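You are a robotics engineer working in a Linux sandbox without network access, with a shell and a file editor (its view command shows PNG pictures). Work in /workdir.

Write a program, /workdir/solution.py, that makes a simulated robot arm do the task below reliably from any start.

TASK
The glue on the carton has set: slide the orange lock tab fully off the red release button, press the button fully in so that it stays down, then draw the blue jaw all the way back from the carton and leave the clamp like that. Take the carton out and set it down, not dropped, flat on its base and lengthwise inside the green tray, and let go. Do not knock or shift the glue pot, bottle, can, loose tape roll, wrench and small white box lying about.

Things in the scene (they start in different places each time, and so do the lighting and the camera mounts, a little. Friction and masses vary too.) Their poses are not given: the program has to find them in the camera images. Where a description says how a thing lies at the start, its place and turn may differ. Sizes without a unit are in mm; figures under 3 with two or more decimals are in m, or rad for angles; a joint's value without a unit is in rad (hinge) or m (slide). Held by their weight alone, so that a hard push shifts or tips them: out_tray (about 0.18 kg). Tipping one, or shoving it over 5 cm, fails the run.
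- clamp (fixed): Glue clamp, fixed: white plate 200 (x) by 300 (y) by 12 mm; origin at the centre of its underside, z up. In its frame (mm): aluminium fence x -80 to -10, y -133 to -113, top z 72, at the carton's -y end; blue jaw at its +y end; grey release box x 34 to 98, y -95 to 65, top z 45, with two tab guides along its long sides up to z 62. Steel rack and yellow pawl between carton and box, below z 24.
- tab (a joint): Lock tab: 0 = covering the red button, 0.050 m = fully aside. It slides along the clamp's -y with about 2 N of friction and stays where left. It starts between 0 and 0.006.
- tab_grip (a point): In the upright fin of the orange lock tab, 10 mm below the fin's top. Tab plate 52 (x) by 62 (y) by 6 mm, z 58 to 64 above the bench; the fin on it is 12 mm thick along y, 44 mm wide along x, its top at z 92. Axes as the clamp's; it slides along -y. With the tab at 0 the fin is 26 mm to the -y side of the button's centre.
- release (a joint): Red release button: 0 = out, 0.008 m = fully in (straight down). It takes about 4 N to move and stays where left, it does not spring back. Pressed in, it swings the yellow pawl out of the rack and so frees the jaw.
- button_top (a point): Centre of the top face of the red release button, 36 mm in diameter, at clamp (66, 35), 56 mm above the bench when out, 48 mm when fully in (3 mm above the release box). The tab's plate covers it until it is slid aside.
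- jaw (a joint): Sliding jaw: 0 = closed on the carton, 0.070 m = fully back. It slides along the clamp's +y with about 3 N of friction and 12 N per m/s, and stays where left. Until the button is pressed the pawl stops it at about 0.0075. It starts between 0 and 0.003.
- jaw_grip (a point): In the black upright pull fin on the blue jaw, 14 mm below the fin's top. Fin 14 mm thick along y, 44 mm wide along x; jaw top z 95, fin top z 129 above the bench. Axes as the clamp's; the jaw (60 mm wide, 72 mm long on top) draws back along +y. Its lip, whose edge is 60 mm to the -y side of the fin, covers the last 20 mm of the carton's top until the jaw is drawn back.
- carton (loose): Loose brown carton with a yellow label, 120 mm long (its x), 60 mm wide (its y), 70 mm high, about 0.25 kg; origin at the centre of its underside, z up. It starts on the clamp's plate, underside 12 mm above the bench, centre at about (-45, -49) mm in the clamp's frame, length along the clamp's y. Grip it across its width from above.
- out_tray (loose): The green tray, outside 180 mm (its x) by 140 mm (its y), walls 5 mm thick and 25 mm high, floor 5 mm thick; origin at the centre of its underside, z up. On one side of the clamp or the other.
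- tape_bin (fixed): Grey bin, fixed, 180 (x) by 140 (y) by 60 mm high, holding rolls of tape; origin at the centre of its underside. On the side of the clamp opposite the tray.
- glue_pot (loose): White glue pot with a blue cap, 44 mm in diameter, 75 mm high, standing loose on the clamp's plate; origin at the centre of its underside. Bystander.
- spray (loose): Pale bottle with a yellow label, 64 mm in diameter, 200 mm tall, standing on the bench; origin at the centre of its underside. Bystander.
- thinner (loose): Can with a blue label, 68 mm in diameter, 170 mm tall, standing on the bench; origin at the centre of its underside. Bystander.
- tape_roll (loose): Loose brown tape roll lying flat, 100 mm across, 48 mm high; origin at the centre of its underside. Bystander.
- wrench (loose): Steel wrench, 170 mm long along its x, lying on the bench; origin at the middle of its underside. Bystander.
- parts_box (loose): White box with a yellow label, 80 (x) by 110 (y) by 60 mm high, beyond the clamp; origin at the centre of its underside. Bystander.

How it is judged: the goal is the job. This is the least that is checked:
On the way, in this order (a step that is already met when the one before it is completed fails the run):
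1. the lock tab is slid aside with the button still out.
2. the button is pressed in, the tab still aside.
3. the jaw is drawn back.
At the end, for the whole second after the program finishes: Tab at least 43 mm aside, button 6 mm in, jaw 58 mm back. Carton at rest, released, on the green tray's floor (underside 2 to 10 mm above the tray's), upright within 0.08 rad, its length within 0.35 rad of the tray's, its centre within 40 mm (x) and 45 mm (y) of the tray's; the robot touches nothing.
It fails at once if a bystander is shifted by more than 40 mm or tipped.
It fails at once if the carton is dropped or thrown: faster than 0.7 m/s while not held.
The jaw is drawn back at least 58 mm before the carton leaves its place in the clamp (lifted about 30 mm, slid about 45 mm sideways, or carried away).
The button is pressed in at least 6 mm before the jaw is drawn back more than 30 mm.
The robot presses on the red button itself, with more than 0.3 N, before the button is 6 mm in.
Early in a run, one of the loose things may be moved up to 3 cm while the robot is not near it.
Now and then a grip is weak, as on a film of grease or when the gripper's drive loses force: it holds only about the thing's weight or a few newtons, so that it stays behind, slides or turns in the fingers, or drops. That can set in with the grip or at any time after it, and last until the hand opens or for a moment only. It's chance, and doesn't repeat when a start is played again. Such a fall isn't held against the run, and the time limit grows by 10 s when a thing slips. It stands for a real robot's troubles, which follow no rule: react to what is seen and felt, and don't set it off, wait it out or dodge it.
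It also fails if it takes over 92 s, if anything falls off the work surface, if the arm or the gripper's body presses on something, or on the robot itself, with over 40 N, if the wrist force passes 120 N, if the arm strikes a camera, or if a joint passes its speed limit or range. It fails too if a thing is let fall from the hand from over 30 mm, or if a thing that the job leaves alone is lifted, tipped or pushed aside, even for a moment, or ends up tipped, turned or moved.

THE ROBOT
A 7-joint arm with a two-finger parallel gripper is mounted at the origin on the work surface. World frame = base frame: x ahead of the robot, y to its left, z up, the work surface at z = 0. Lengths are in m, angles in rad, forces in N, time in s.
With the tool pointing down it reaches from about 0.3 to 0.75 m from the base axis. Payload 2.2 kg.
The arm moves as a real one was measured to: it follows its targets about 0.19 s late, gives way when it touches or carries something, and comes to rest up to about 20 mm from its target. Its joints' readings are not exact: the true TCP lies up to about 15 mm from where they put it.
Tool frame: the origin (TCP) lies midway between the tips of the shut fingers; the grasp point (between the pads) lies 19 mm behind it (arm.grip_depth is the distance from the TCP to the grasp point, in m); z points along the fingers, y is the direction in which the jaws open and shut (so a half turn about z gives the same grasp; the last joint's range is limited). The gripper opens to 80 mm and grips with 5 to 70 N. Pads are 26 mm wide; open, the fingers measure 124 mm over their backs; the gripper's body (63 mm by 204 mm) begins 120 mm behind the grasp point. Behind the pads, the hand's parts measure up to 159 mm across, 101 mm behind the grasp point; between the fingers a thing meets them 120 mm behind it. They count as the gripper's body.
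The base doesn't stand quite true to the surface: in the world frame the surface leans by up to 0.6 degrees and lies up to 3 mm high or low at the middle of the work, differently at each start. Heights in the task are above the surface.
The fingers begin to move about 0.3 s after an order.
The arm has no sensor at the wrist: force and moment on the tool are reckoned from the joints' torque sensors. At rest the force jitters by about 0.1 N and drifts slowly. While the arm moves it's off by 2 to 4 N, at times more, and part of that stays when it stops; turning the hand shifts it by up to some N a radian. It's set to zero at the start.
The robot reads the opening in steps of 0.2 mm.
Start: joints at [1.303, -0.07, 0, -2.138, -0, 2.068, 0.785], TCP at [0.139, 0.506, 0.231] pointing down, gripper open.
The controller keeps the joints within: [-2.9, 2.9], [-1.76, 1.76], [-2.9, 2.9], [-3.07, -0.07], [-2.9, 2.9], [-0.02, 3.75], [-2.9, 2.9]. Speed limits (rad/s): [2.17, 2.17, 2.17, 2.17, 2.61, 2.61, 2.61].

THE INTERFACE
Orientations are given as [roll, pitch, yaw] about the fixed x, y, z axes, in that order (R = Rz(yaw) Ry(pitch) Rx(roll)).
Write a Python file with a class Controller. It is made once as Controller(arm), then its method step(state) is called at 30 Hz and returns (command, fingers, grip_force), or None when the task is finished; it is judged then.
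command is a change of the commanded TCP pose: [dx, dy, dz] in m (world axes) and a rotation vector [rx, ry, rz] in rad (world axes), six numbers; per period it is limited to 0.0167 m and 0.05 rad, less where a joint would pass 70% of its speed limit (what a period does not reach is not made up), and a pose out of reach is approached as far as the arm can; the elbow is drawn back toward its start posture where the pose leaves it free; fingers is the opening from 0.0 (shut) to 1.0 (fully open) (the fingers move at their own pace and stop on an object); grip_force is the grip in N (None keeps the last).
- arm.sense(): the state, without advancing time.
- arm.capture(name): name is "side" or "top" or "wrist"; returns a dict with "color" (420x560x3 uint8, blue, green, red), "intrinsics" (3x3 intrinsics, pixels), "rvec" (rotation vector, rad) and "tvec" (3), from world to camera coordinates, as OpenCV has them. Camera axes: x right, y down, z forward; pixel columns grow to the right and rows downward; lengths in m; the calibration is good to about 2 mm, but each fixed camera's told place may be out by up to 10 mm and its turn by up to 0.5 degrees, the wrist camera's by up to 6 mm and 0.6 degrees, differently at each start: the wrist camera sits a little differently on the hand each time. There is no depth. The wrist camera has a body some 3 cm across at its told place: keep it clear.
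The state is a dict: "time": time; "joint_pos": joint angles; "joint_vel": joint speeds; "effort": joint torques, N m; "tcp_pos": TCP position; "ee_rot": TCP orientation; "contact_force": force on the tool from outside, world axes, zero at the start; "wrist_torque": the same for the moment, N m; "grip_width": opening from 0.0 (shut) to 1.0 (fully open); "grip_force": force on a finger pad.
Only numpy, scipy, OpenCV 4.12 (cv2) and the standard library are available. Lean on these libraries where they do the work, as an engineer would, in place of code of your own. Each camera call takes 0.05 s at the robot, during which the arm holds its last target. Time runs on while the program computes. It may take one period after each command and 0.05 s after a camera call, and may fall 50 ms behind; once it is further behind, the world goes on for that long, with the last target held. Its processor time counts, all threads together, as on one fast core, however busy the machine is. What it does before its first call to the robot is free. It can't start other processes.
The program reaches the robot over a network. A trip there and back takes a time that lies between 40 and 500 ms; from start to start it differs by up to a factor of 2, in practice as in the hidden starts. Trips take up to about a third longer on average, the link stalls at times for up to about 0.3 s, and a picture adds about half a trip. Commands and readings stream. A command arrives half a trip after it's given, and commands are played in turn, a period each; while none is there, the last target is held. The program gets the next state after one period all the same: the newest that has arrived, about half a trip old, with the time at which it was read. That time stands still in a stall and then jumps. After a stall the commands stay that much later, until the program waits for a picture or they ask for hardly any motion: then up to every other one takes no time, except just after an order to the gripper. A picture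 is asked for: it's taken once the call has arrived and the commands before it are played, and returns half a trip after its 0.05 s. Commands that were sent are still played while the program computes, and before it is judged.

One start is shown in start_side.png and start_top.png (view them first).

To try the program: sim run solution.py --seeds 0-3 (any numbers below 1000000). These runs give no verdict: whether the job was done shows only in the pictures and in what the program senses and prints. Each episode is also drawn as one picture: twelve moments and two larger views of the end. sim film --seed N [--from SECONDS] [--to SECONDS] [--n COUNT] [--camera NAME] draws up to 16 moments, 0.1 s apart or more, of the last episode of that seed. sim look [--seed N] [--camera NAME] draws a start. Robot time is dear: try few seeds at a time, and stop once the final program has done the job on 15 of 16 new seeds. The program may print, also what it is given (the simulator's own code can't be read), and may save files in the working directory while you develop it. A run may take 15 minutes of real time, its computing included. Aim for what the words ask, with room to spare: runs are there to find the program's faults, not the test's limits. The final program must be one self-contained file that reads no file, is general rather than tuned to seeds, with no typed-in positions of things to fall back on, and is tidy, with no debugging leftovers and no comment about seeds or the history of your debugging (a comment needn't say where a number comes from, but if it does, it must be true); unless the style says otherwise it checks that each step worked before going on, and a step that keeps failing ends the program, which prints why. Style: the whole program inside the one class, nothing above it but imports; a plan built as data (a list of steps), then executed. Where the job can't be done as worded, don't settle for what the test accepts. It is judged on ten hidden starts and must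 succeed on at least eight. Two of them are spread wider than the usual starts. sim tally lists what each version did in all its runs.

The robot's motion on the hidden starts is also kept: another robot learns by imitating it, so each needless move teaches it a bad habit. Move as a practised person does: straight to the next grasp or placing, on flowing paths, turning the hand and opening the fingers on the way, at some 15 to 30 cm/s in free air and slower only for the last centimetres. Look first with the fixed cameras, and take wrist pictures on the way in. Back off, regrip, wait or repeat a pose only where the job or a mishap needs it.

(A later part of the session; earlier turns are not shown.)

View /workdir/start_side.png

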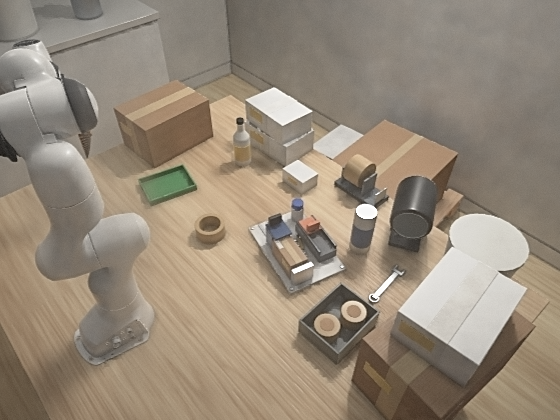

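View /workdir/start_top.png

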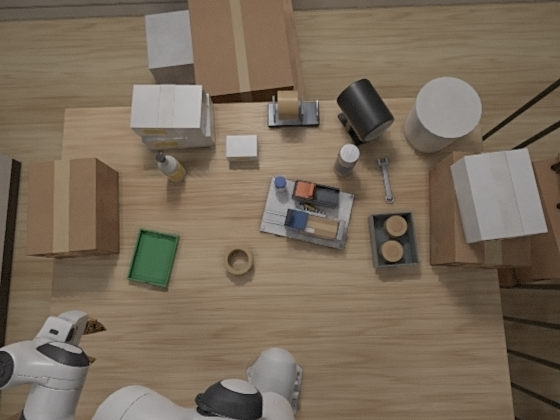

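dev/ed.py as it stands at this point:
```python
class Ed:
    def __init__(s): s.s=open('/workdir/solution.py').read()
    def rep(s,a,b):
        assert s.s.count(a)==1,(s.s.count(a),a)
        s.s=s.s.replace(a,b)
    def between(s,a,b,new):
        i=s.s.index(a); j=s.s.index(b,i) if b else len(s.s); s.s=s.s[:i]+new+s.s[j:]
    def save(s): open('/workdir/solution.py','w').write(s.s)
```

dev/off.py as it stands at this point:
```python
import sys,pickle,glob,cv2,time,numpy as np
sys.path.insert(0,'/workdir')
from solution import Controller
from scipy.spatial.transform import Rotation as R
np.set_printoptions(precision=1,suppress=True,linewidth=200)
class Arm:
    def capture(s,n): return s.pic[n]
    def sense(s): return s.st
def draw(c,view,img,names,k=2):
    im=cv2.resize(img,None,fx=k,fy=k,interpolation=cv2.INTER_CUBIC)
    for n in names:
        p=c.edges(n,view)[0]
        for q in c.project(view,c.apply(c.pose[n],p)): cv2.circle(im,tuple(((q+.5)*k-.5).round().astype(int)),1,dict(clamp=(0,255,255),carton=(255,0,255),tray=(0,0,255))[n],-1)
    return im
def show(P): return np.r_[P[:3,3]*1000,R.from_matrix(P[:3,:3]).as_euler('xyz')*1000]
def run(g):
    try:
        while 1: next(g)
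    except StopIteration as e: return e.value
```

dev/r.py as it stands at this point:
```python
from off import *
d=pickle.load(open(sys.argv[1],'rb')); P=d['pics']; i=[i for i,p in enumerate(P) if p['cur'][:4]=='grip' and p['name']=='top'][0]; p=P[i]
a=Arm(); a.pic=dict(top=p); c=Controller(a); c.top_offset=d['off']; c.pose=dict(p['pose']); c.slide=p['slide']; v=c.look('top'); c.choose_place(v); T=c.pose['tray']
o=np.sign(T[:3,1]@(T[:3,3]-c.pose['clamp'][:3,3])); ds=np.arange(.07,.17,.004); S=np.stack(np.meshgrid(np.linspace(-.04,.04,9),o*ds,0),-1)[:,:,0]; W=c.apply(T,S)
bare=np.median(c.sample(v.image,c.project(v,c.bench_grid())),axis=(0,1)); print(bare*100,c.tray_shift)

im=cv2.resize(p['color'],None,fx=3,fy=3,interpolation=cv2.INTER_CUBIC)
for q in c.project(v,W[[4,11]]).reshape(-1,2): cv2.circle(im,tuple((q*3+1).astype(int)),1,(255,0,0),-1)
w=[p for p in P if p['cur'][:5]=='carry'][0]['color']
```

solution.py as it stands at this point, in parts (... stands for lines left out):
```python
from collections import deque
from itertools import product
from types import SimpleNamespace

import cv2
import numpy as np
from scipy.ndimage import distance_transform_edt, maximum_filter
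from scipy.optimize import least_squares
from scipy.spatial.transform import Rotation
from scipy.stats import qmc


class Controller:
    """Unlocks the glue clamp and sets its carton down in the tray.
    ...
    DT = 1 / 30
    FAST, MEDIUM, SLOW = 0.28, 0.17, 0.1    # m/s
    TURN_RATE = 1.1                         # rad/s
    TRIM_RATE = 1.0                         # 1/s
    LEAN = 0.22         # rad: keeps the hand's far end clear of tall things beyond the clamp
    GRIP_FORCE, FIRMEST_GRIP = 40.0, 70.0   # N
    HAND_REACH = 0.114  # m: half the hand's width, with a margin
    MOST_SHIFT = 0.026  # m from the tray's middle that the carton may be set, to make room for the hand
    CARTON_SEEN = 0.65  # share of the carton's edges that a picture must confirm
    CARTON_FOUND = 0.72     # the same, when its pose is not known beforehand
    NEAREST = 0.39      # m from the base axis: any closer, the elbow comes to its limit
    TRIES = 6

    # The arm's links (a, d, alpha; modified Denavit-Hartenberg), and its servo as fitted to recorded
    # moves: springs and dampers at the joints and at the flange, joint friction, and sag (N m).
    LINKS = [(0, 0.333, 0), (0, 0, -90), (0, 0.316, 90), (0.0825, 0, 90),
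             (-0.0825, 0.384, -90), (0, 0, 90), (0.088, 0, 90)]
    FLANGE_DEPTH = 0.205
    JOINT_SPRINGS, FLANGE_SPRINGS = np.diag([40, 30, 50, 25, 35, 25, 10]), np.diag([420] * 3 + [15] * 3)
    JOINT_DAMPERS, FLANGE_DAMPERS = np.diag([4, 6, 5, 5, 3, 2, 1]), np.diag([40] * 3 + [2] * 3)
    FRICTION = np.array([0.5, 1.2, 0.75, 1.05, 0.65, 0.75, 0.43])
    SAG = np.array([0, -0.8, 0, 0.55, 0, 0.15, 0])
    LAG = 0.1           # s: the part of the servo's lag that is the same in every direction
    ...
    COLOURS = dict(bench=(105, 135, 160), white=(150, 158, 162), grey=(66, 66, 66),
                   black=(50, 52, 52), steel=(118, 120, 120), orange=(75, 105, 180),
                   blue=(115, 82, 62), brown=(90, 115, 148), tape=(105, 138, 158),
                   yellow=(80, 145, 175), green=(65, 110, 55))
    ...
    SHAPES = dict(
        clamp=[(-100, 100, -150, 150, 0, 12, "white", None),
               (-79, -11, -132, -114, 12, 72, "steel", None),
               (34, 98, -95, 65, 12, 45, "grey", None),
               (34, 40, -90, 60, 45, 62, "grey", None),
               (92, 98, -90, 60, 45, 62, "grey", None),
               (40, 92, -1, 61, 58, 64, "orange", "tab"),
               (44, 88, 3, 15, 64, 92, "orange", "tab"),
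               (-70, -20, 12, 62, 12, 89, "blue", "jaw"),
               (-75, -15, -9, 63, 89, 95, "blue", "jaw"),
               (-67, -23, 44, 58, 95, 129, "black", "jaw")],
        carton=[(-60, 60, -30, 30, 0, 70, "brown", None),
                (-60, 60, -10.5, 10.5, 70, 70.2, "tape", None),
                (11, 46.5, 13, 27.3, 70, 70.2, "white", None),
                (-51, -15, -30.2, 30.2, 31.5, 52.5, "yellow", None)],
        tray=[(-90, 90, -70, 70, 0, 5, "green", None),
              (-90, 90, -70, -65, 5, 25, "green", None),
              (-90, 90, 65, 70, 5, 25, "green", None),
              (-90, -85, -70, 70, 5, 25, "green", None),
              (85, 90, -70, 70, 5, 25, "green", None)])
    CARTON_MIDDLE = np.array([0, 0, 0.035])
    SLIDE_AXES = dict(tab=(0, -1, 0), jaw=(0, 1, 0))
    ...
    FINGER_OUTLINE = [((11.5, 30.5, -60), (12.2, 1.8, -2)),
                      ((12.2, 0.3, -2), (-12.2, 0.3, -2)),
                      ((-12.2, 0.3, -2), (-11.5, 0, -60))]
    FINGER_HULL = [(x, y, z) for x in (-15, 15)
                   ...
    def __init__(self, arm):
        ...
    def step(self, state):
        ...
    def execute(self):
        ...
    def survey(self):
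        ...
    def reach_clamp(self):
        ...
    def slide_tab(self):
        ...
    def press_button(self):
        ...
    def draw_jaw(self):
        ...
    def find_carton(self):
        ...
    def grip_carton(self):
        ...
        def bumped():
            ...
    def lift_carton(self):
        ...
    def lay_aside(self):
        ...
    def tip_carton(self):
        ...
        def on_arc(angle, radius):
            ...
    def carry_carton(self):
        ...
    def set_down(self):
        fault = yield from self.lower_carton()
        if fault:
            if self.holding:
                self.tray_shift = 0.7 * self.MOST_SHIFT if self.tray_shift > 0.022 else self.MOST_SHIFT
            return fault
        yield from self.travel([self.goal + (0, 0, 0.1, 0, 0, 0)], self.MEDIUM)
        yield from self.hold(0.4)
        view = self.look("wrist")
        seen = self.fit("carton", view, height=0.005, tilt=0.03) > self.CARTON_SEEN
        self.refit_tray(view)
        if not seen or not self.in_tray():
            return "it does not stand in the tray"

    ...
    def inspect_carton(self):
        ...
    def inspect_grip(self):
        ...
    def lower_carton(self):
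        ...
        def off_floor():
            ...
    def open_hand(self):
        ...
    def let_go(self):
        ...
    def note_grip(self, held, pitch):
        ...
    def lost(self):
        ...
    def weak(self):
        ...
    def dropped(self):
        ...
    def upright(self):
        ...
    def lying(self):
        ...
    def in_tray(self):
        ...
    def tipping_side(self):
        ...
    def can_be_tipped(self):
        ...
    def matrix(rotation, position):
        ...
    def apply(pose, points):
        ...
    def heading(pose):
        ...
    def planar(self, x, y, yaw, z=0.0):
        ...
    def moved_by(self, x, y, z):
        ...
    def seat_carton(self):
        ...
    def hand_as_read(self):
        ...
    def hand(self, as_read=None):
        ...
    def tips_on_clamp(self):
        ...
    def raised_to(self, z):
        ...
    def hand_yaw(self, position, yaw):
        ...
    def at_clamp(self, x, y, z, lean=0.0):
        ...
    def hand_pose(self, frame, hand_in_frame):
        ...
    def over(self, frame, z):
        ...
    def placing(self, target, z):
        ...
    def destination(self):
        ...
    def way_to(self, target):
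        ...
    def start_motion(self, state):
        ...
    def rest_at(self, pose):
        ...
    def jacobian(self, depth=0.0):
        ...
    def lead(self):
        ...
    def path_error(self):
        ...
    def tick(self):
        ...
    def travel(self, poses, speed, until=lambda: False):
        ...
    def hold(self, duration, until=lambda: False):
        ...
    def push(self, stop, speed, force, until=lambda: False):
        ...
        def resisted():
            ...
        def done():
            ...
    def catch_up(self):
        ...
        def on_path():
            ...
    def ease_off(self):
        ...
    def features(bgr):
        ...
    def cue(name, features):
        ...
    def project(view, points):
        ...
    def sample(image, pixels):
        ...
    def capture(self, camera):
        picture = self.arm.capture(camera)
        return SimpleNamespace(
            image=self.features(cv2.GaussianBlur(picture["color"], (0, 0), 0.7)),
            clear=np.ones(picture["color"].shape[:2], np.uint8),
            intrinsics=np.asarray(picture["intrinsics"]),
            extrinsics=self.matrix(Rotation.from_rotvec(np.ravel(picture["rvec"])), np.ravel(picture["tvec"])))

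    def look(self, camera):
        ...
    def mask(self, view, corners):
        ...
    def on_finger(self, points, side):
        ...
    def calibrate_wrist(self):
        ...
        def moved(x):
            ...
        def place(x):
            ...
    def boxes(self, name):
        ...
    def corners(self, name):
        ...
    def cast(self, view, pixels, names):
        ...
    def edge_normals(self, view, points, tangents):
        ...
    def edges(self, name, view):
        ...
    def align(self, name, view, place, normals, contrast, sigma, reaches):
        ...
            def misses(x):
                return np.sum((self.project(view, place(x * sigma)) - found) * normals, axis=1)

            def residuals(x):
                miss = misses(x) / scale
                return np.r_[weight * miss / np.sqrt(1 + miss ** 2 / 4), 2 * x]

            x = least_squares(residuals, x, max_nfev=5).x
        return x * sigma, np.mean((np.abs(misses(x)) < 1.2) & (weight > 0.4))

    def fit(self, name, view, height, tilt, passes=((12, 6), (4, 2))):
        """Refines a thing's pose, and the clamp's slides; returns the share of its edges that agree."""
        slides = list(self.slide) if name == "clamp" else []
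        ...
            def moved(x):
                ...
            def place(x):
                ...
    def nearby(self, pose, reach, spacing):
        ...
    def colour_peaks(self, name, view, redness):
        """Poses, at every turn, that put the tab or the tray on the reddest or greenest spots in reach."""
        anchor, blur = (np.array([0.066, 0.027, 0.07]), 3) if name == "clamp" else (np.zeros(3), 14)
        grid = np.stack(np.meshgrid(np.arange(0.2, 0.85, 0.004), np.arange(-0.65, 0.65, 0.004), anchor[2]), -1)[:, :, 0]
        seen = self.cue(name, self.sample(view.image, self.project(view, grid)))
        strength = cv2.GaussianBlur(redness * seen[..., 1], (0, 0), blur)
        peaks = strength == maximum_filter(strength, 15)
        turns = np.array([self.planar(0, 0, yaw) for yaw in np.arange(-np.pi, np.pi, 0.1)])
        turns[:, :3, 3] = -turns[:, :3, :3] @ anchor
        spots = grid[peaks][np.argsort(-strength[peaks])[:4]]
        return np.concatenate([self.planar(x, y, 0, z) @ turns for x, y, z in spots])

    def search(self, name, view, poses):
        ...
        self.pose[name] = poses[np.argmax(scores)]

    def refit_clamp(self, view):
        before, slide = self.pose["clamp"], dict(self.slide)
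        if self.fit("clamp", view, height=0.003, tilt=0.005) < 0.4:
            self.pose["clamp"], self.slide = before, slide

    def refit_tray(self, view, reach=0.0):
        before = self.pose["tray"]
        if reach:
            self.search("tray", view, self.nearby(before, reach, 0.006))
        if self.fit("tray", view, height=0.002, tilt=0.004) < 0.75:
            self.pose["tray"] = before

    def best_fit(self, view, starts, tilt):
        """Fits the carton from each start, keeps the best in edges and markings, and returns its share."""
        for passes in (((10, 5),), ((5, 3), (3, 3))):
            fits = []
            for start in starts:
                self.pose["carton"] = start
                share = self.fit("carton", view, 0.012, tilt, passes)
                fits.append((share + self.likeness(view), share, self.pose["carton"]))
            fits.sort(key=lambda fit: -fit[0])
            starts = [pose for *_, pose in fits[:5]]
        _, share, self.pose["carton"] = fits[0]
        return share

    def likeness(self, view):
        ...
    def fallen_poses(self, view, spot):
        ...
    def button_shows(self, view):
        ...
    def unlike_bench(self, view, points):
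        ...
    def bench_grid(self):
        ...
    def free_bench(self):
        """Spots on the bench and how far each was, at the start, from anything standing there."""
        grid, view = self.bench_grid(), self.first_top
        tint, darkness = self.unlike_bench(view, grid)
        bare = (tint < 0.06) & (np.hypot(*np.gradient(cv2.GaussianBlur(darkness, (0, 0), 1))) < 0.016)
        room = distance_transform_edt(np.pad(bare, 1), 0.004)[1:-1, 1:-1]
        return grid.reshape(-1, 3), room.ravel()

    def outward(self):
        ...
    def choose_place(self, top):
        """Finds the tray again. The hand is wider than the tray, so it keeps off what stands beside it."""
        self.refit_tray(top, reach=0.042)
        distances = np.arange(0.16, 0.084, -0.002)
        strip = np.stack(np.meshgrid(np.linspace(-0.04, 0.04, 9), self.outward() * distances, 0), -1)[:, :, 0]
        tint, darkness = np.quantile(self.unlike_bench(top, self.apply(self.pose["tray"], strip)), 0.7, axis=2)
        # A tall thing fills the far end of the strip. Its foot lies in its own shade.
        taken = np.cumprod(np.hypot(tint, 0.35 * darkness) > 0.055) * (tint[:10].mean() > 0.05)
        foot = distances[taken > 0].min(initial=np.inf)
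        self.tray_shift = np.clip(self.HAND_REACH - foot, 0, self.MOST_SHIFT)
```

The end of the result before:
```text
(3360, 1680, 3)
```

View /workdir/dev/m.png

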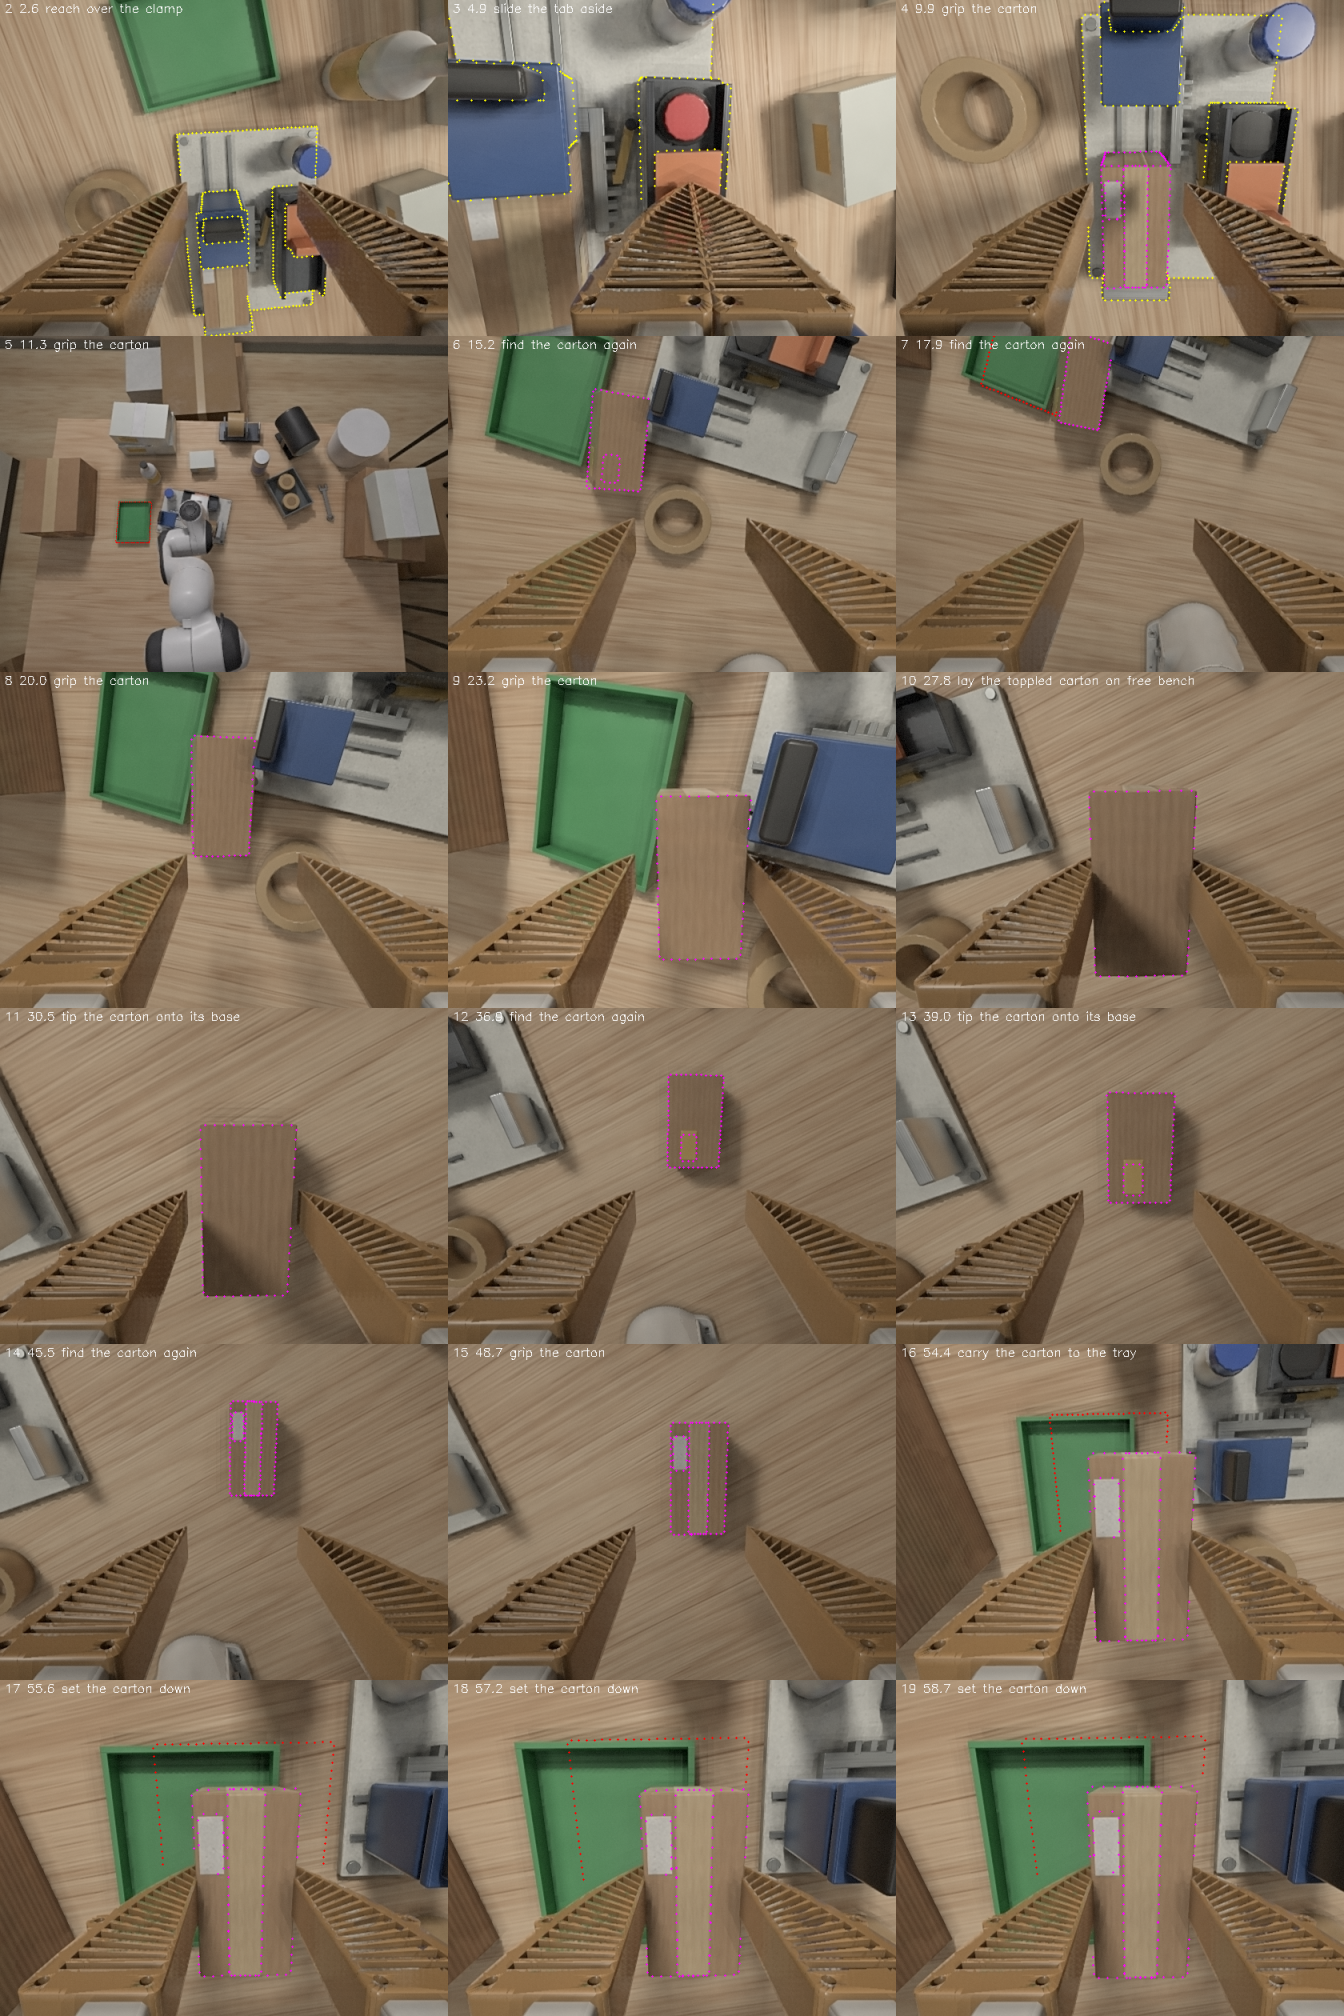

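```bash
cd /workdir/dev && cat > e21.py <<'E'
from ed import Ed
e=Ed()
e.between('    def refit_tray(self','    def best_fit','''    def refit_tray(self, view):
        """Fits the tray where it was and, in case it has been moved, where its colour is."""
        before = self.pose["tray"]
        fits = [(0.75, before), (self.fit("tray", view, height=0.002, tilt=0.004), self.pose["tray"])]
        if fits[1][0] < 0.9:
            self.search("tray", view, self.nearby(before, 0.048, 0.006))
            fits.append((self.fit("tray", view, height=0.002, tilt=0.004), self.pose["tray"]))
        self.pose["tray"] = max(fits, key=lambda fit: fit[0])[1]

''')
e.rep('self.refit_tray(top, reach=0.042)','self.refit_tray(top)')
e.save()
E
python3 e21.py; cat > r.py <<'E'
from off import *
import os
for f in sorted(glob.glob('../data/run_*.pkl'),key=os.path.getmtime)[-22:]:
    d=pickle.load(open(f,'rb')); P=d['pics']; print(f[-15:])
    for p in P[2:-3]:
        if not (p['cur'][:3] in('fin','car','set','lay') or p['name']=='top') or 'tray' not in p['pose']: continue
        a=Arm(); a.pic={p['name']:p}; a.st=p['st']; c=Controller(a); c.state=a.st; c.twist=d['twist']; c.mount=d['mount']; c.told_mount=d['told']; c.top_offset=d['off']; c.pose=dict(p['pose']); c.slide=p['slide']
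        v=c.look(p['name']); out=[]
        if p['name']=='wrist' and p['st']['grip_force']>10:
            j=[px for k,n,px in d['fits'] if n=='carton' and P[k] is p]
            if j: cv2.fillConvexPoly(v.clear,cv2.convexHull(j[-1].astype(np.int32)),0); v.clear=cv2.erode(v.clear,np.ones((7,7),np.uint8))
        F=c.fit
        def fit(*a,**k): q=F(*a,**k); out.append(round(q,2)); return q
        c.fit=fit; b=c.pose['tray']; c.refit_tray(v); s='   %s %s %s %s'%(p['cur'][:5],p['name'],out,np.round((c.pose['tray']-b)[:3,3]*1000))
        if p['name']=='top':
            g=c.pose['tray'].copy(); E=[]
            for t in np.arange(8)*np.pi/4:
              for r in(.012,.02,.03):
                c.pose['tray']=g.copy(); c.pose['tray'][:2,3]+=r*np.array([np.cos(t),np.sin(t)]); c.refit_tray(v); E.append(np.linalg.norm((c.pose['tray']-g)[:2,3]))
            s+=' moved-test max %.1f'%(max(E)*1000)
        print(s)
E
python3 r.py | sed 's/np.float64//g'
```

```text
21286_13832.pkl
   grip  top [(1.0)] [19.  1.  2.] moved-test max 1.9
   carry wrist [(0.87), (0.67)] [-6. -5.  2.]
   find  wrist [(0.25), (0.42)] [0. 0. 0.]
   find  top [(0.41), (0.41)] [0. 0. 0.] moved-test max 30.0
   find  side [(0.43), (0.75)] [ 9. 39.  2.]
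21400_17930.pkl
   grip  top [(0.84), (0.91)] [ 20. -23.   2.] moved-test max 6.7
   carry wrist [(0.79), (0.79)] [ 4. -7.  1.]
   set t wrist [(1.0)] [-2.  2. 10.]
21402_17931.pkl
   grip  top [(1.0)] [ -3. -25.   3.] moved-test max 1.4
   carry wrist [(0.94)] [-1. -3.  1.]
   set t wrist [(0.41), (0.43)] [0. 0. 0.]
21404_17933.pkl
   grip  top [(1.0)] [  8. -17.   2.] moved-test max 0.5
   carry wrist [(0.95)] [ 4. -3.  6.]
   set t wrist [(0.99)] [ 3. -1. 11.]
21416_17932.pkl
   grip  top [(0.91)] [ 15. -14.   1.] moved-test max 0.8
   find  wrist [0.0, (0.06)] [0. 0. 0.]
   find  top [(0.91)] [-2. -3.  1.] moved-test max 1.1
   find  side [(1.0)] [ 1. 12.  1.]
21451_19336.pkl
   grip  top [(1.0)] [-10. -19.   2.] moved-test max 0.8
   carry wrist [(1.0)] [-2.  1.  2.]
   set t wrist [(1.0)] [-2. 13.  8.]
21453_19404.pkl
   grip  top [(1.0)] [ 16. -17.   2.] moved-test max 0.5
   carry wrist [(1.0)] [-1. -1. 12.]
   set t wrist [(1.0)] [ 7. -2. 12.]
21465_19425.pkl
   grip  top [(1.0)] [14. 11.  2.] moved-test max 0.6
   carry wrist [(0.79), (0.77)] [-10.   9.   8.]
   set t wrist [(1.0)] [-2. -3.  7.]
21479_21285.pkl
21512_21288.pkl
   grip  top [(0.35), (0.97)] [-17.  37.   2.] moved-test max 0.3
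   carry wrist [(0.98)] [-3. -4.  3.]
   set t wrist [(0.79), (0.0)] [-6. -1.  9.]
21514_21521.pkl
   grip  top [(1.0)] [15. 13.  2.] moved-test max 1.3
   carry wrist [(0.96)] [-6. -9.  1.]
   set t wrist [(0.99)] [-1.  8. 10.]
21517_21793.pkl
   grip  top [(0.99)] [-23.  11.   2.] moved-test max 0.8
   carry wrist [(1.0)] [-4. -2. -0.]
   set t wrist [(1.0)] [-2.  8.  8.]
22075_31401.pkl
   grip  top [(0.99)] [-19.  14.   2.] moved-test max 0.5
   carry wrist [(1.0)] [-1. -8.  3.]
   set t wrist [(1.0)] [-1. -0.  2.]
22078_31400.pkl
   grip  top [(0.91)] [ 17. -11.   1.] moved-test max 1.2
   carry wrist [(0.94)] [0. 9. 1.]
   set t wrist [(0.99)] [ 1. -2.  6.]
22085_31399.pkl
   grip  top [(1.0)] [ 12. -25.   3.] moved-test max 1.1
   carry wrist [(0.96)] [ 1. -1.  0.]
   set t wrist [(1.0)] [-1. -1.  3.]
   find  wrist [(0.97)] [-2. -0.  1.]
_22282_1933.pkl
   grip  top [(1.0)] [23. -2.  2.] moved-test max 0.9
   carry wrist [(0.49), (0.26)] [0. 0. 0.]
   find  wrist [(0.99)] [-2.  1.  7.]
_22293_1930.pkl
   grip  top [(1.0)] [-22.  11.   2.] moved-test max 5.0
   find  wrist [(0.98)] [-0. -6. -1.]
   carry wrist [(1.0)] [ 3. -2. -3.]
   set t wrist [(1.0)] [-1. -0.  3.]
_22331_1931.pkl
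   grip  top [(0.94)] [ 16. -10.   1.] moved-test max 0.6
   find  wrist [0.0, 0.0] [0. 0. 0.]
   lay t wrist [(0.98)] [1. 5. 6.]
   find  wrist [(1.0)] [ 2. -5.  5.]
   carry wrist [(1.0)] [-3.  8. -2.]
   set t wrist [(1.0)] [-1.  3. -2.]
_22353_1932.pkl
   grip  top [(1.0)] [-14.  -8.   2.] moved-test max 1.5
   find  wrist [(0.94)] [ 2.  8. -0.]
   find  wrist [(0.96)] [ 4.  5. -2.]
   lay t wrist [0.0, 0.0] [0. 0. 0.]
   find  wrist [0.0, 0.0] [0. 0. 0.]
   find  wrist [(0.97)] [-2.  0.  0.]
   find  wrist [(1.0)] [5. 0. 1.]
   find  wrist [(0.97)] [0. 1. 1.]
_22409_6174.pkl
   grip  top [(1.0)] [ 12. -25.   3.] moved-test max 0.9
   carry wrist [(1.0)] [ 1. -2. -3.]
   set t wrist [(1.0)] [-1.  1.  5.]
_22765_7769.pkl
   grip  top [(1.0)] [-14.  -8.   2.] moved-test max 1.8
   find  wrist [(0.14), (0.85)] [ 9. 30. -2.]
   find  wrist [(0.83), (0.85)] [11. 25. -0.]
   lay t wrist [0.0, 0.0] [0. 0. 0.]
   find  wrist [0.0, 0.0] [0. 0. 0.]
   find  wrist [0.0, 0.0] [0. 0. 0.]
   carry wrist [(0.31), (0.88)] [11. 40.  2.]
   set t wrist [(0.28), (1.0)] [11. 40.  4.]
   set t wrist [(0.33), (1.0)] [11. 40.  5.]
   set t wrist [(0.28), (0.98)] [11. 40.  5.]
   set t wrist [(0.33), (1.0)] [11. 39.  5.]
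   set t wrist [(0.28), (1.0)] [11. 39.  5.]
   set t wrist [(0.33), (0.98)] [11. 39.  5.]
_22833_9232.pkl
   grip  top [(1.0)] [ 10. -19.   2.] moved-test max 1.2
   carry wrist [(0.92)] [3. 7. 1.]
   set t wrist [(1.0)] [-1. -3.  8.]
```

```bash
cd /workdir && awk 'length>118{print FILENAME": "FNR": "length}' solution.py; python3 - <<'E'
import re
s=open('solution.py').read()
names=set(re.findall(r'def (\w+)',s))|set(re.findall(r'\b([A-Z_]{3,})\b',s))|set(re.findall(r'self\.(\w+)\s*=',s))|{'deque','product','SimpleNamespace','qmc','maximum_filter','distance_transform_edt','least_squares'}
print([n for n in names if len(re.findall(r'\b'+n+r'\b',s))<2])
E
grep -n -i -E "seed|debug|todo|print" solution.py; sed -n 22,34p solution.py
```

```text
solution.py: 880: 120
['__init__', 'INTER_LINEAR']
142:                print(f"Giving up: {self.TRIES} tries to {name} have not got the job done.")
146:                print(f"{self.state['time']:.1f} s: could not {name}: {fault}.")
152:        print(f"{self.state['time']:.1f} s: the clamp is open and the carton stands in the tray.")
    DT = 1 / 30
    FAST, MEDIUM, SLOW = 0.28, 0.17, 0.1    # m/s
    TURN_RATE = 1.1                         # rad/s
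    TRIM_RATE = 1.0                         # 1/s
    LEAN = 0.22         # rad: keeps the hand's far end clear of tall things beyond the clamp
    GRIP_FORCE, FIRMEST_GRIP = 40.0, 70.0   # N
    HAND_REACH = 0.114  # m: half the hand's width, with a margin
    MOST_SHIFT = 0.026  # m from the tray's middle that the carton may be set, to make room for the hand
    CARTON_SEEN = 0.65  # share of the carton's edges that a picture must confirm
    CARTON_FOUND = 0.72     # the same, when its pose is not known beforehand
    NEAREST = 0.39      # m from the base axis: any closer, the elbow comes to its limit
    TRIES = 6
```

```bash
cd /workdir/dev && cat > e22.py <<'E'
from ed import Ed
e=Ed()
e.between('    DT = 1 / 30','    # The arm\'s links','''    DT = 1 / 30
    FAST, MEDIUM, SLOW = 0.28, 0.17, 0.1    # m/s
    TURN_RATE = 1.1                         # rad/s
    TRIM_RATE = 1.0                         # 1/s
    GRIP_FORCE, FIRMEST_GRIP = 40.0, 70.0   # N
    LEAN = 0.22             # rad: keeps the hand's far end clear of tall things beyond the clamp
    NEAREST = 0.39          # m from the base axis: keeps the elbow away from its limit
    HAND_REACH = 0.114      # m: half the hand's width, with a margin
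    MOST_SHIFT = 0.026      # m from the tray's middle that the carton may be set, to make room for the hand
    CARTON_SEEN = 0.65      # share of the carton's edges that a picture must confirm
    CARTON_FOUND = 0.72     # the same, when its pose is not known beforehand
    TRIES = 6

''')
e.rep('''        grid = np.stack(np.meshgrid(np.arange(0.2, 0.85, 0.004), np.arange(-0.65, 0.65, 0.004), anchor[2]), -1)[:, :, 0]
''','''        steps = np.arange(0.2, 0.85, 0.004), np.arange(-0.65, 0.65, 0.004), anchor[2]
        grid = np.stack(np.meshgrid(*steps), -1)[:, :, 0]
''')
e.rep('''            if self.holding:
                self.tray_shift = 0.7''','''            if self.holding:
                # The hand may have met what stands beside the tray, or the carton the tray's near wall.
                self.tray_shift = 0.7''')
e.save()
E
python3 e22.py; cd ..; sim run solution.py --seeds 100-103
```

```text
seed 100: ran (19.03 s, 0.16 s of it while the program computed)
  peaks (forces smoothed over 0.04 s; joint_speed as a share of its limit): {'wrist_N': 17.22, 'joint_speed': 0.41}
  printed:
    17.7 s: the clamp is open and the carton stands in the tray.
seed 101: ran (19.1 s)
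  peaks (forces smoothed over 0.04 s; joint_speed as a share of its limit): {'wrist_N': 14.56, 'joint_speed': 0.5}
  printed:
    17.8 s: the clamp is open and the carton stands in the tray.
seed 102: ran (18.25 s, 0.07 s of it while the program computed)
  peaks (forces smoothed over 0.04 s; joint_speed as a share of its limit): {'wrist_N': 14.33, 'joint_speed': 0.55}
  printed:
    16.9 s: the clamp is open and the carton stands in the tray.
seed 103: ran (19.35 s, 0.06 s of it while the program computed)
  peaks (forces smoothed over 0.04 s; joint_speed as a share of its limit): {'wrist_N': 15.5, 'joint_speed': 0.33}
  printed:
    18.0 s: the clamp is open and the carton stands in the tray.
seed 100 drawn, picture: /workdir/pics/film_39_100.png
seed 101 drawn, picture: /workdir/pics/film_39_101.png
seed 102 drawn, picture: /workdir/pics/film_39_102.png
seed 103 drawn, picture: /workdir/pics/film_39_103.png
4 run
```

View /workdir/pics/film_39_100.png

```bash
cd /workdir; python3 -c "
import cv2; print(cv2.imread('pics/film_39_100.png').shape)"; sim tally | tail -3
```

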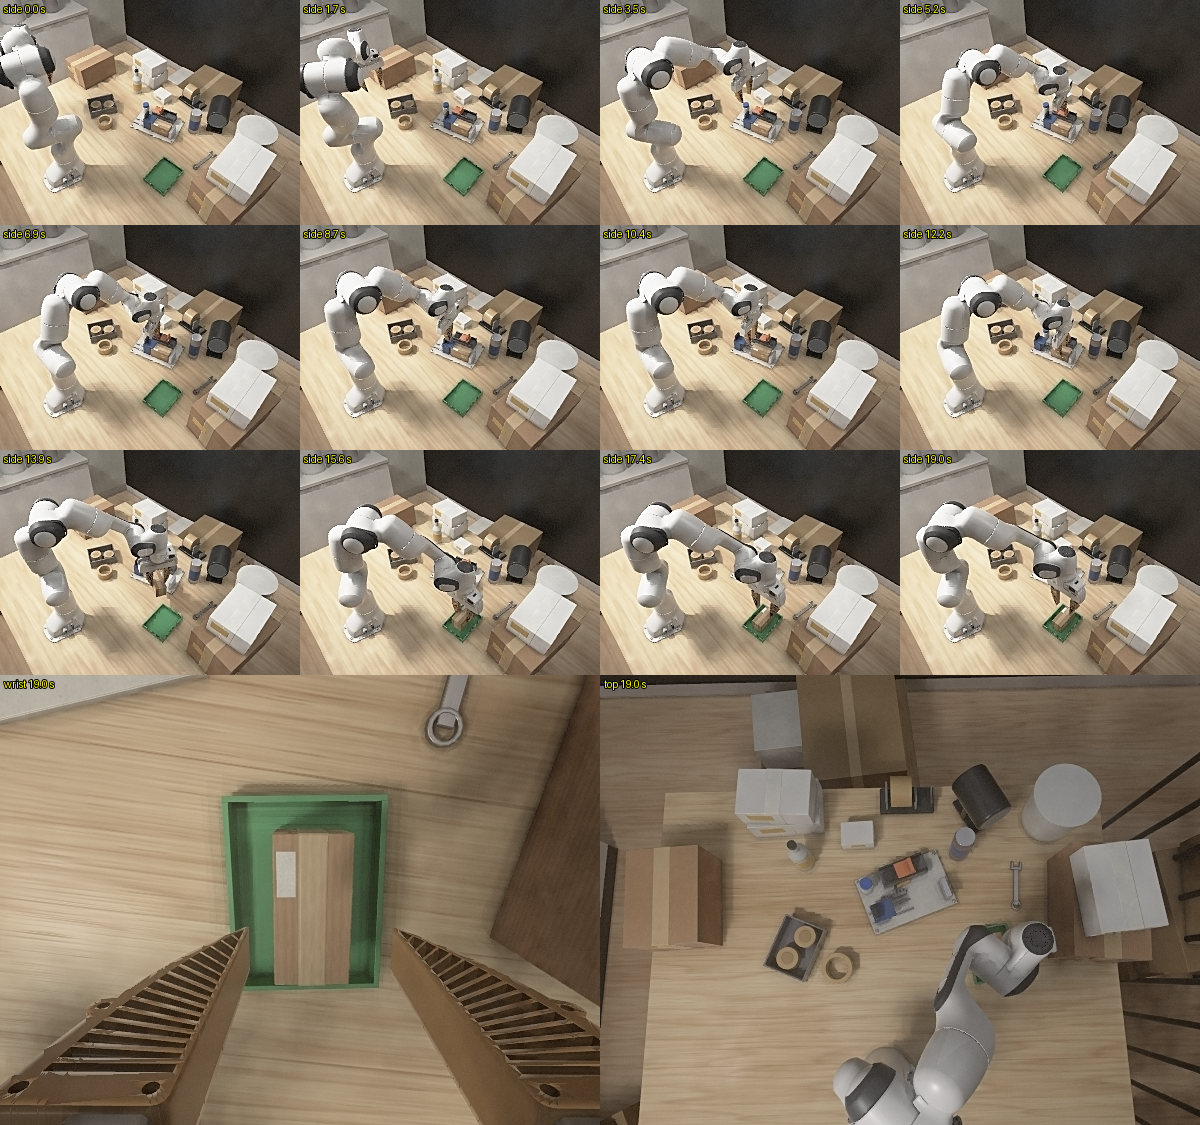

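```text
(1125, 1200, 3)
version 10, dev/logged.py: 1 runs, on seeds 7; peak wrist force 18 N, highest fall 19 mm, largest shift of a thing to be left alone 0 mm
version 11, dev/logged.py: 1 runs, on seeds 42; peak wrist force 21 N, highest fall 0 mm, largest shift of a thing to be left alone 0 mm
version 12, solution.py as it stands: 4 runs, on seeds 100-103; peak wrist force 17 N, highest fall 0 mm, largest shift of a thing to be left alone 0 mm
```

```bash
cd /workdir; sim run solution.py --seeds 104-109
```

```text
seed 104: ran (18.3 s, 0.14 s of it while the program computed)
  peaks (forces smoothed over 0.04 s; joint_speed as a share of its limit): {'wrist_N': 16.28, 'joint_speed': 0.29}
  printed:
    17.0 s: the clamp is open and the carton stands in the tray.
seed 105: ran (19.32 s, 0.28 s of it while the program computed)
  peaks (forces smoothed over 0.04 s; joint_speed as a share of its limit): {'wrist_N': 15.63, 'joint_speed': 0.33}
  printed:
    18.0 s: the clamp is open and the carton stands in the tray.
seed 106: ran (19.61 s, 0.33 s of it while the program computed)
  peaks (forces smoothed over 0.04 s; joint_speed as a share of its limit): {'wrist_N': 17.38, 'joint_speed': 0.33}
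  printed:
    18.3 s: the clamp is open and the carton stands in the tray.
seed 107: ran (19.93 s, 0.16 s of it while the program computed)
  peaks (forces smoothed over 0.04 s; joint_speed as a share of its limit): {'wrist_N': 19.26, 'joint_speed': 0.57}
  printed:
    18.6 s: the clamp is open and the carton stands in the tray.
seed 108: ran (18.22 s)
  peaks (forces smoothed over 0.04 s; joint_speed as a share of its limit): {'wrist_N': 18.6, 'joint_speed': 0.32}
  printed:
    16.9 s: the clamp is open and the carton stands in the tray.
seed 109: ran (18.13 s, 0.12 s of it while the program computed)
  peaks (forces smoothed over 0.04 s; joint_speed as a share of its limit): {'wrist_N': 15.3, 'joint_speed': 0.31}
  printed:
    16.8 s: the clamp is open and the carton stands in the tray.
seed 104 drawn, picture: /workdir/pics/film_45_104.png
seed 105 drawn, picture: /workdir/pics/film_45_105.png
seed 106 drawn, picture: /workdir/pics/film_45_106.png
seed 107 drawn, picture: /workdir/pics/film_45_107.png
seed 108 drawn, picture: /workdir/pics/film_45_108.png
seed 109 drawn, picture: /workdir/pics/film_45_109.png
6 run
```

```bash
cd /workdir; sim run solution.py --seeds 110-115; sim tally | tail -1
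```

```text
seed 110: ran (19.09 s, 0.3 s of it while the program computed)
  peaks (forces smoothed over 0.04 s; joint_speed as a share of its limit): {'wrist_N': 11.99, 'joint_speed': 0.3}
  printed:
    17.8 s: the clamp is open and the carton stands in the tray.
seed 111: ran (19.76 s, 0.17 s of it while the program computed)
  peaks (forces smoothed over 0.04 s; joint_speed as a share of its limit): {'wrist_N': 15.3, 'joint_speed': 0.36}
  printed:
    18.4 s: the clamp is open and the carton stands in the tray.
seed 112: ran (18.23 s, 0.36 s of it while the program computed)
  peaks (forces smoothed over 0.04 s; joint_speed as a share of its limit): {'wrist_N': 17.17, 'joint_speed': 0.27}
  printed:
    16.9 s: the clamp is open and the carton stands in the tray.
seed 113: ran (21.79 s, 0.11 s of it while the program computed)
  peaks (forces smoothed over 0.04 s; joint_speed as a share of its limit): {'wrist_N': 18.46, 'joint_speed': 0.34}
  printed:
    12.8 s: could not lift the carton: the grip gave way.
    20.4 s: the clamp is open and the carton stands in the tray.
seed 114: ran (22.69 s)
  peaks (forces smoothed over 0.04 s; joint_speed as a share of its limit): {'wrist_N': 15.53, 'joint_speed': 0.29}
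  printed:
    13.6 s: could not lift the carton: the grip gave way.
    21.3 s: the clamp is open and the carton stands in the tray.
seed 115: ran (18.71 s, 0.05 s of it while the program computed)
  peaks (forces smoothed over 0.04 s; joint_speed as a share of its limit): {'wrist_N': 18.36, 'joint_speed': 0.33}
  printed:
    17.3 s: the clamp is open and the carton stands in the tray.
seed 110 drawn, picture: /workdir/pics/film_51_110.png
seed 111 drawn, picture: /workdir/pics/film_51_111.png
seed 112 drawn, picture: /workdir/pics/film_51_112.png
seed 113 drawn, picture: /workdir/pics/film_51_113.png
seed 114 drawn, picture: /workdir/pics/film_51_114.png
seed 115 drawn, picture: /workdir/pics/film_51_115.png
6 run
version 12, solution.py as it stands: 16 runs, on seeds 100-115; peak wrist force 19 N, highest fall 0 mm, largest shift of a thing to be left alone 0 mm
```

```bash
cd /workdir; python3 - <<'E'
import cv2,glob,numpy as np
T=[]
for s in range(100,116):
    m=cv2.imread(glob.glob(f'pics/film_*_{s}.png')[0])
    w=cv2.resize(m[675:,:600],(400,300),interpolation=cv2.INTER_AREA); t=cv2.resize(m[675+110:675+310,600+170:600+470],(450,300),interpolation=cv2.INTER_CUBIC)
    t=cv2.convertScaleAbs(t,alpha=1.35)
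    x=np.hstack([w,t]); cv2.putText(x,str(s),(5,290),0,.8,(0,255,255),2); T.append(x)
for k in (0,1):
    cv2.imwrite(f'dev/end{k}.png',np.vstack([np.hstack(T[8*k+i:8*k+i+2]) for i in range(0,8,2)]))
E
```

View /workdir/dev/end0.png

View /workdir/dev/end1.png

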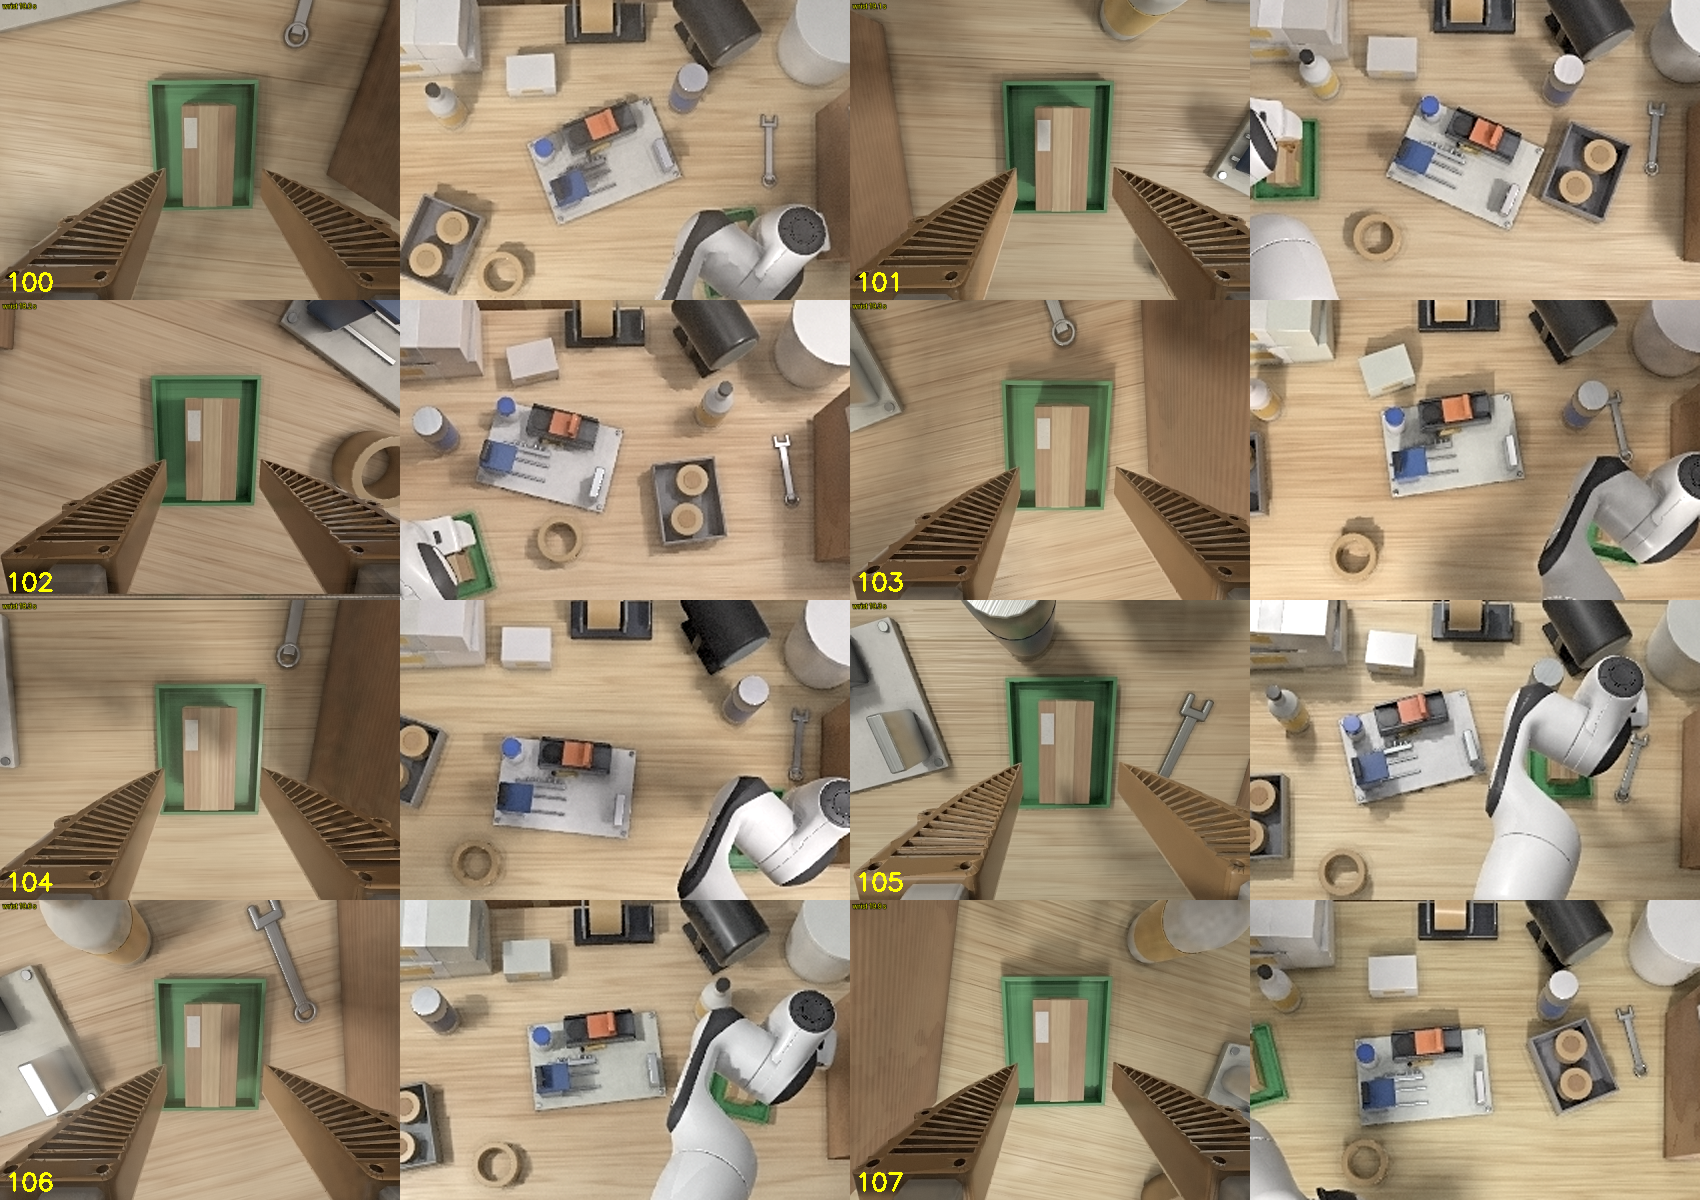

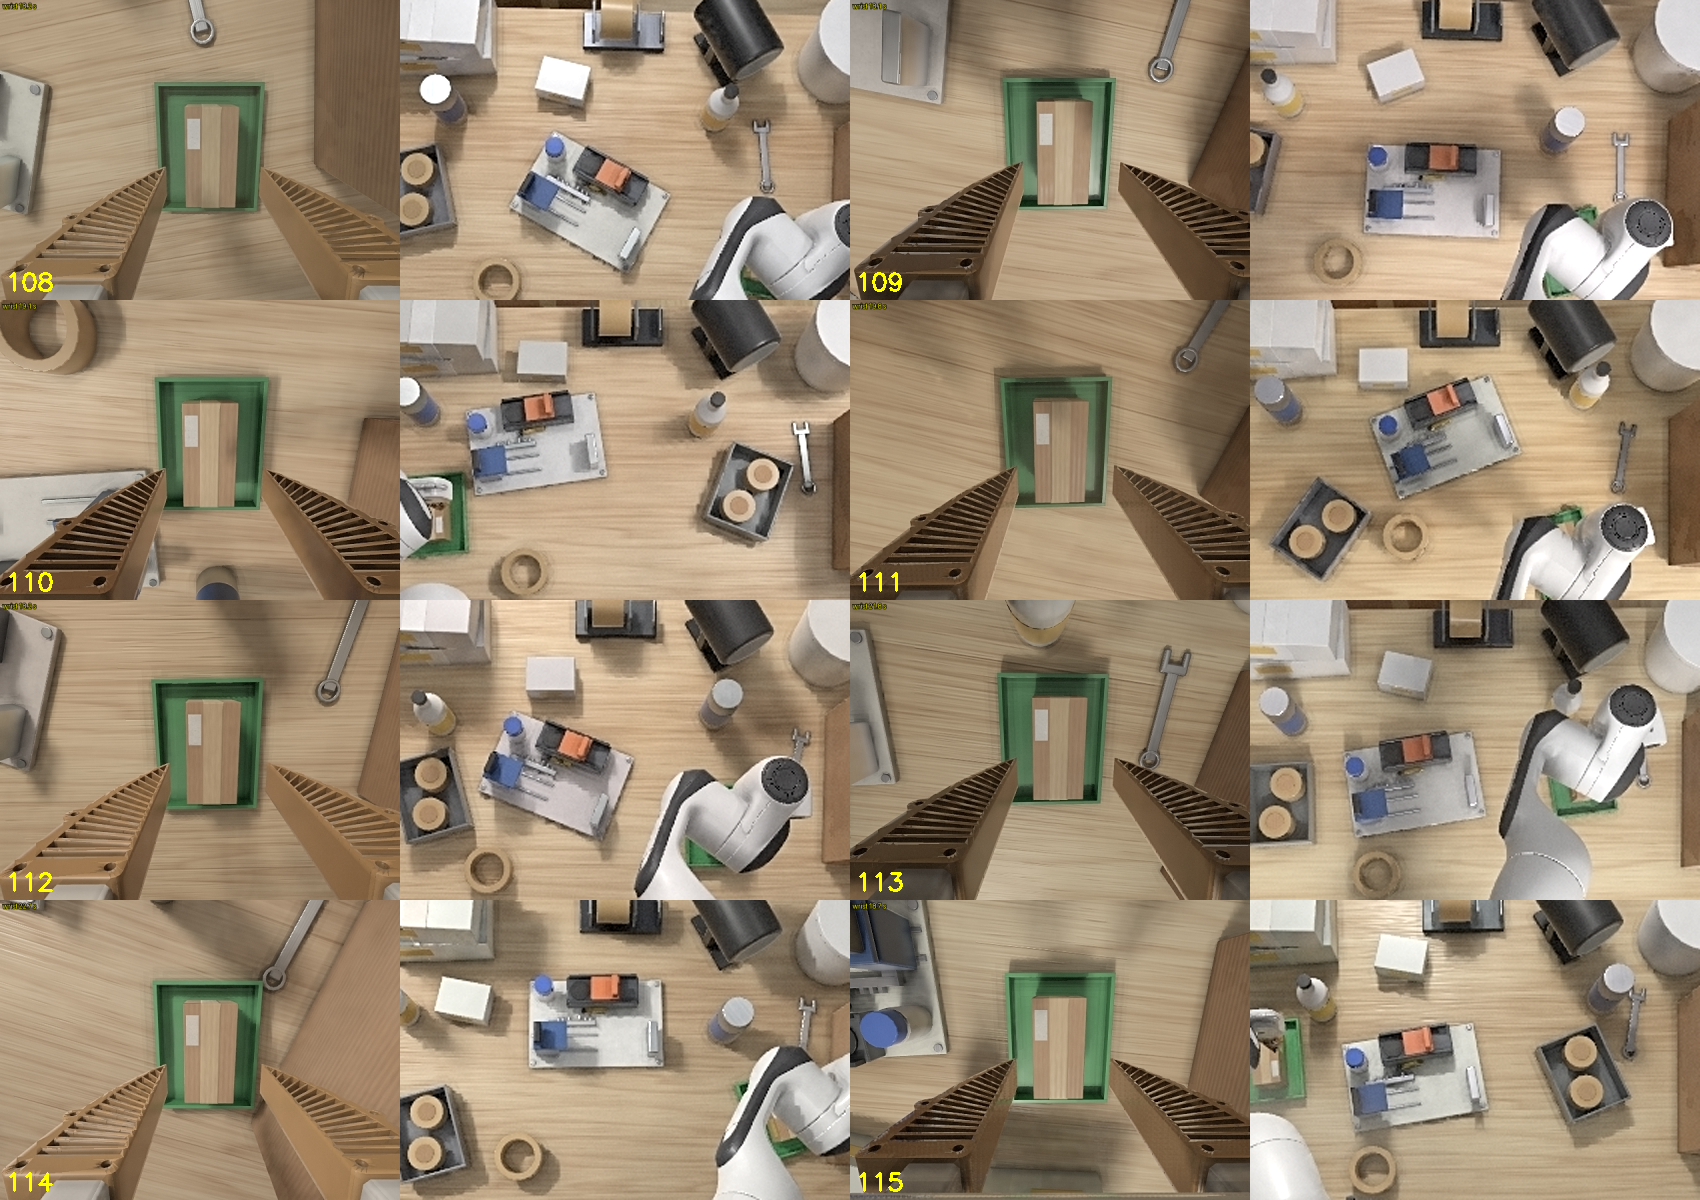

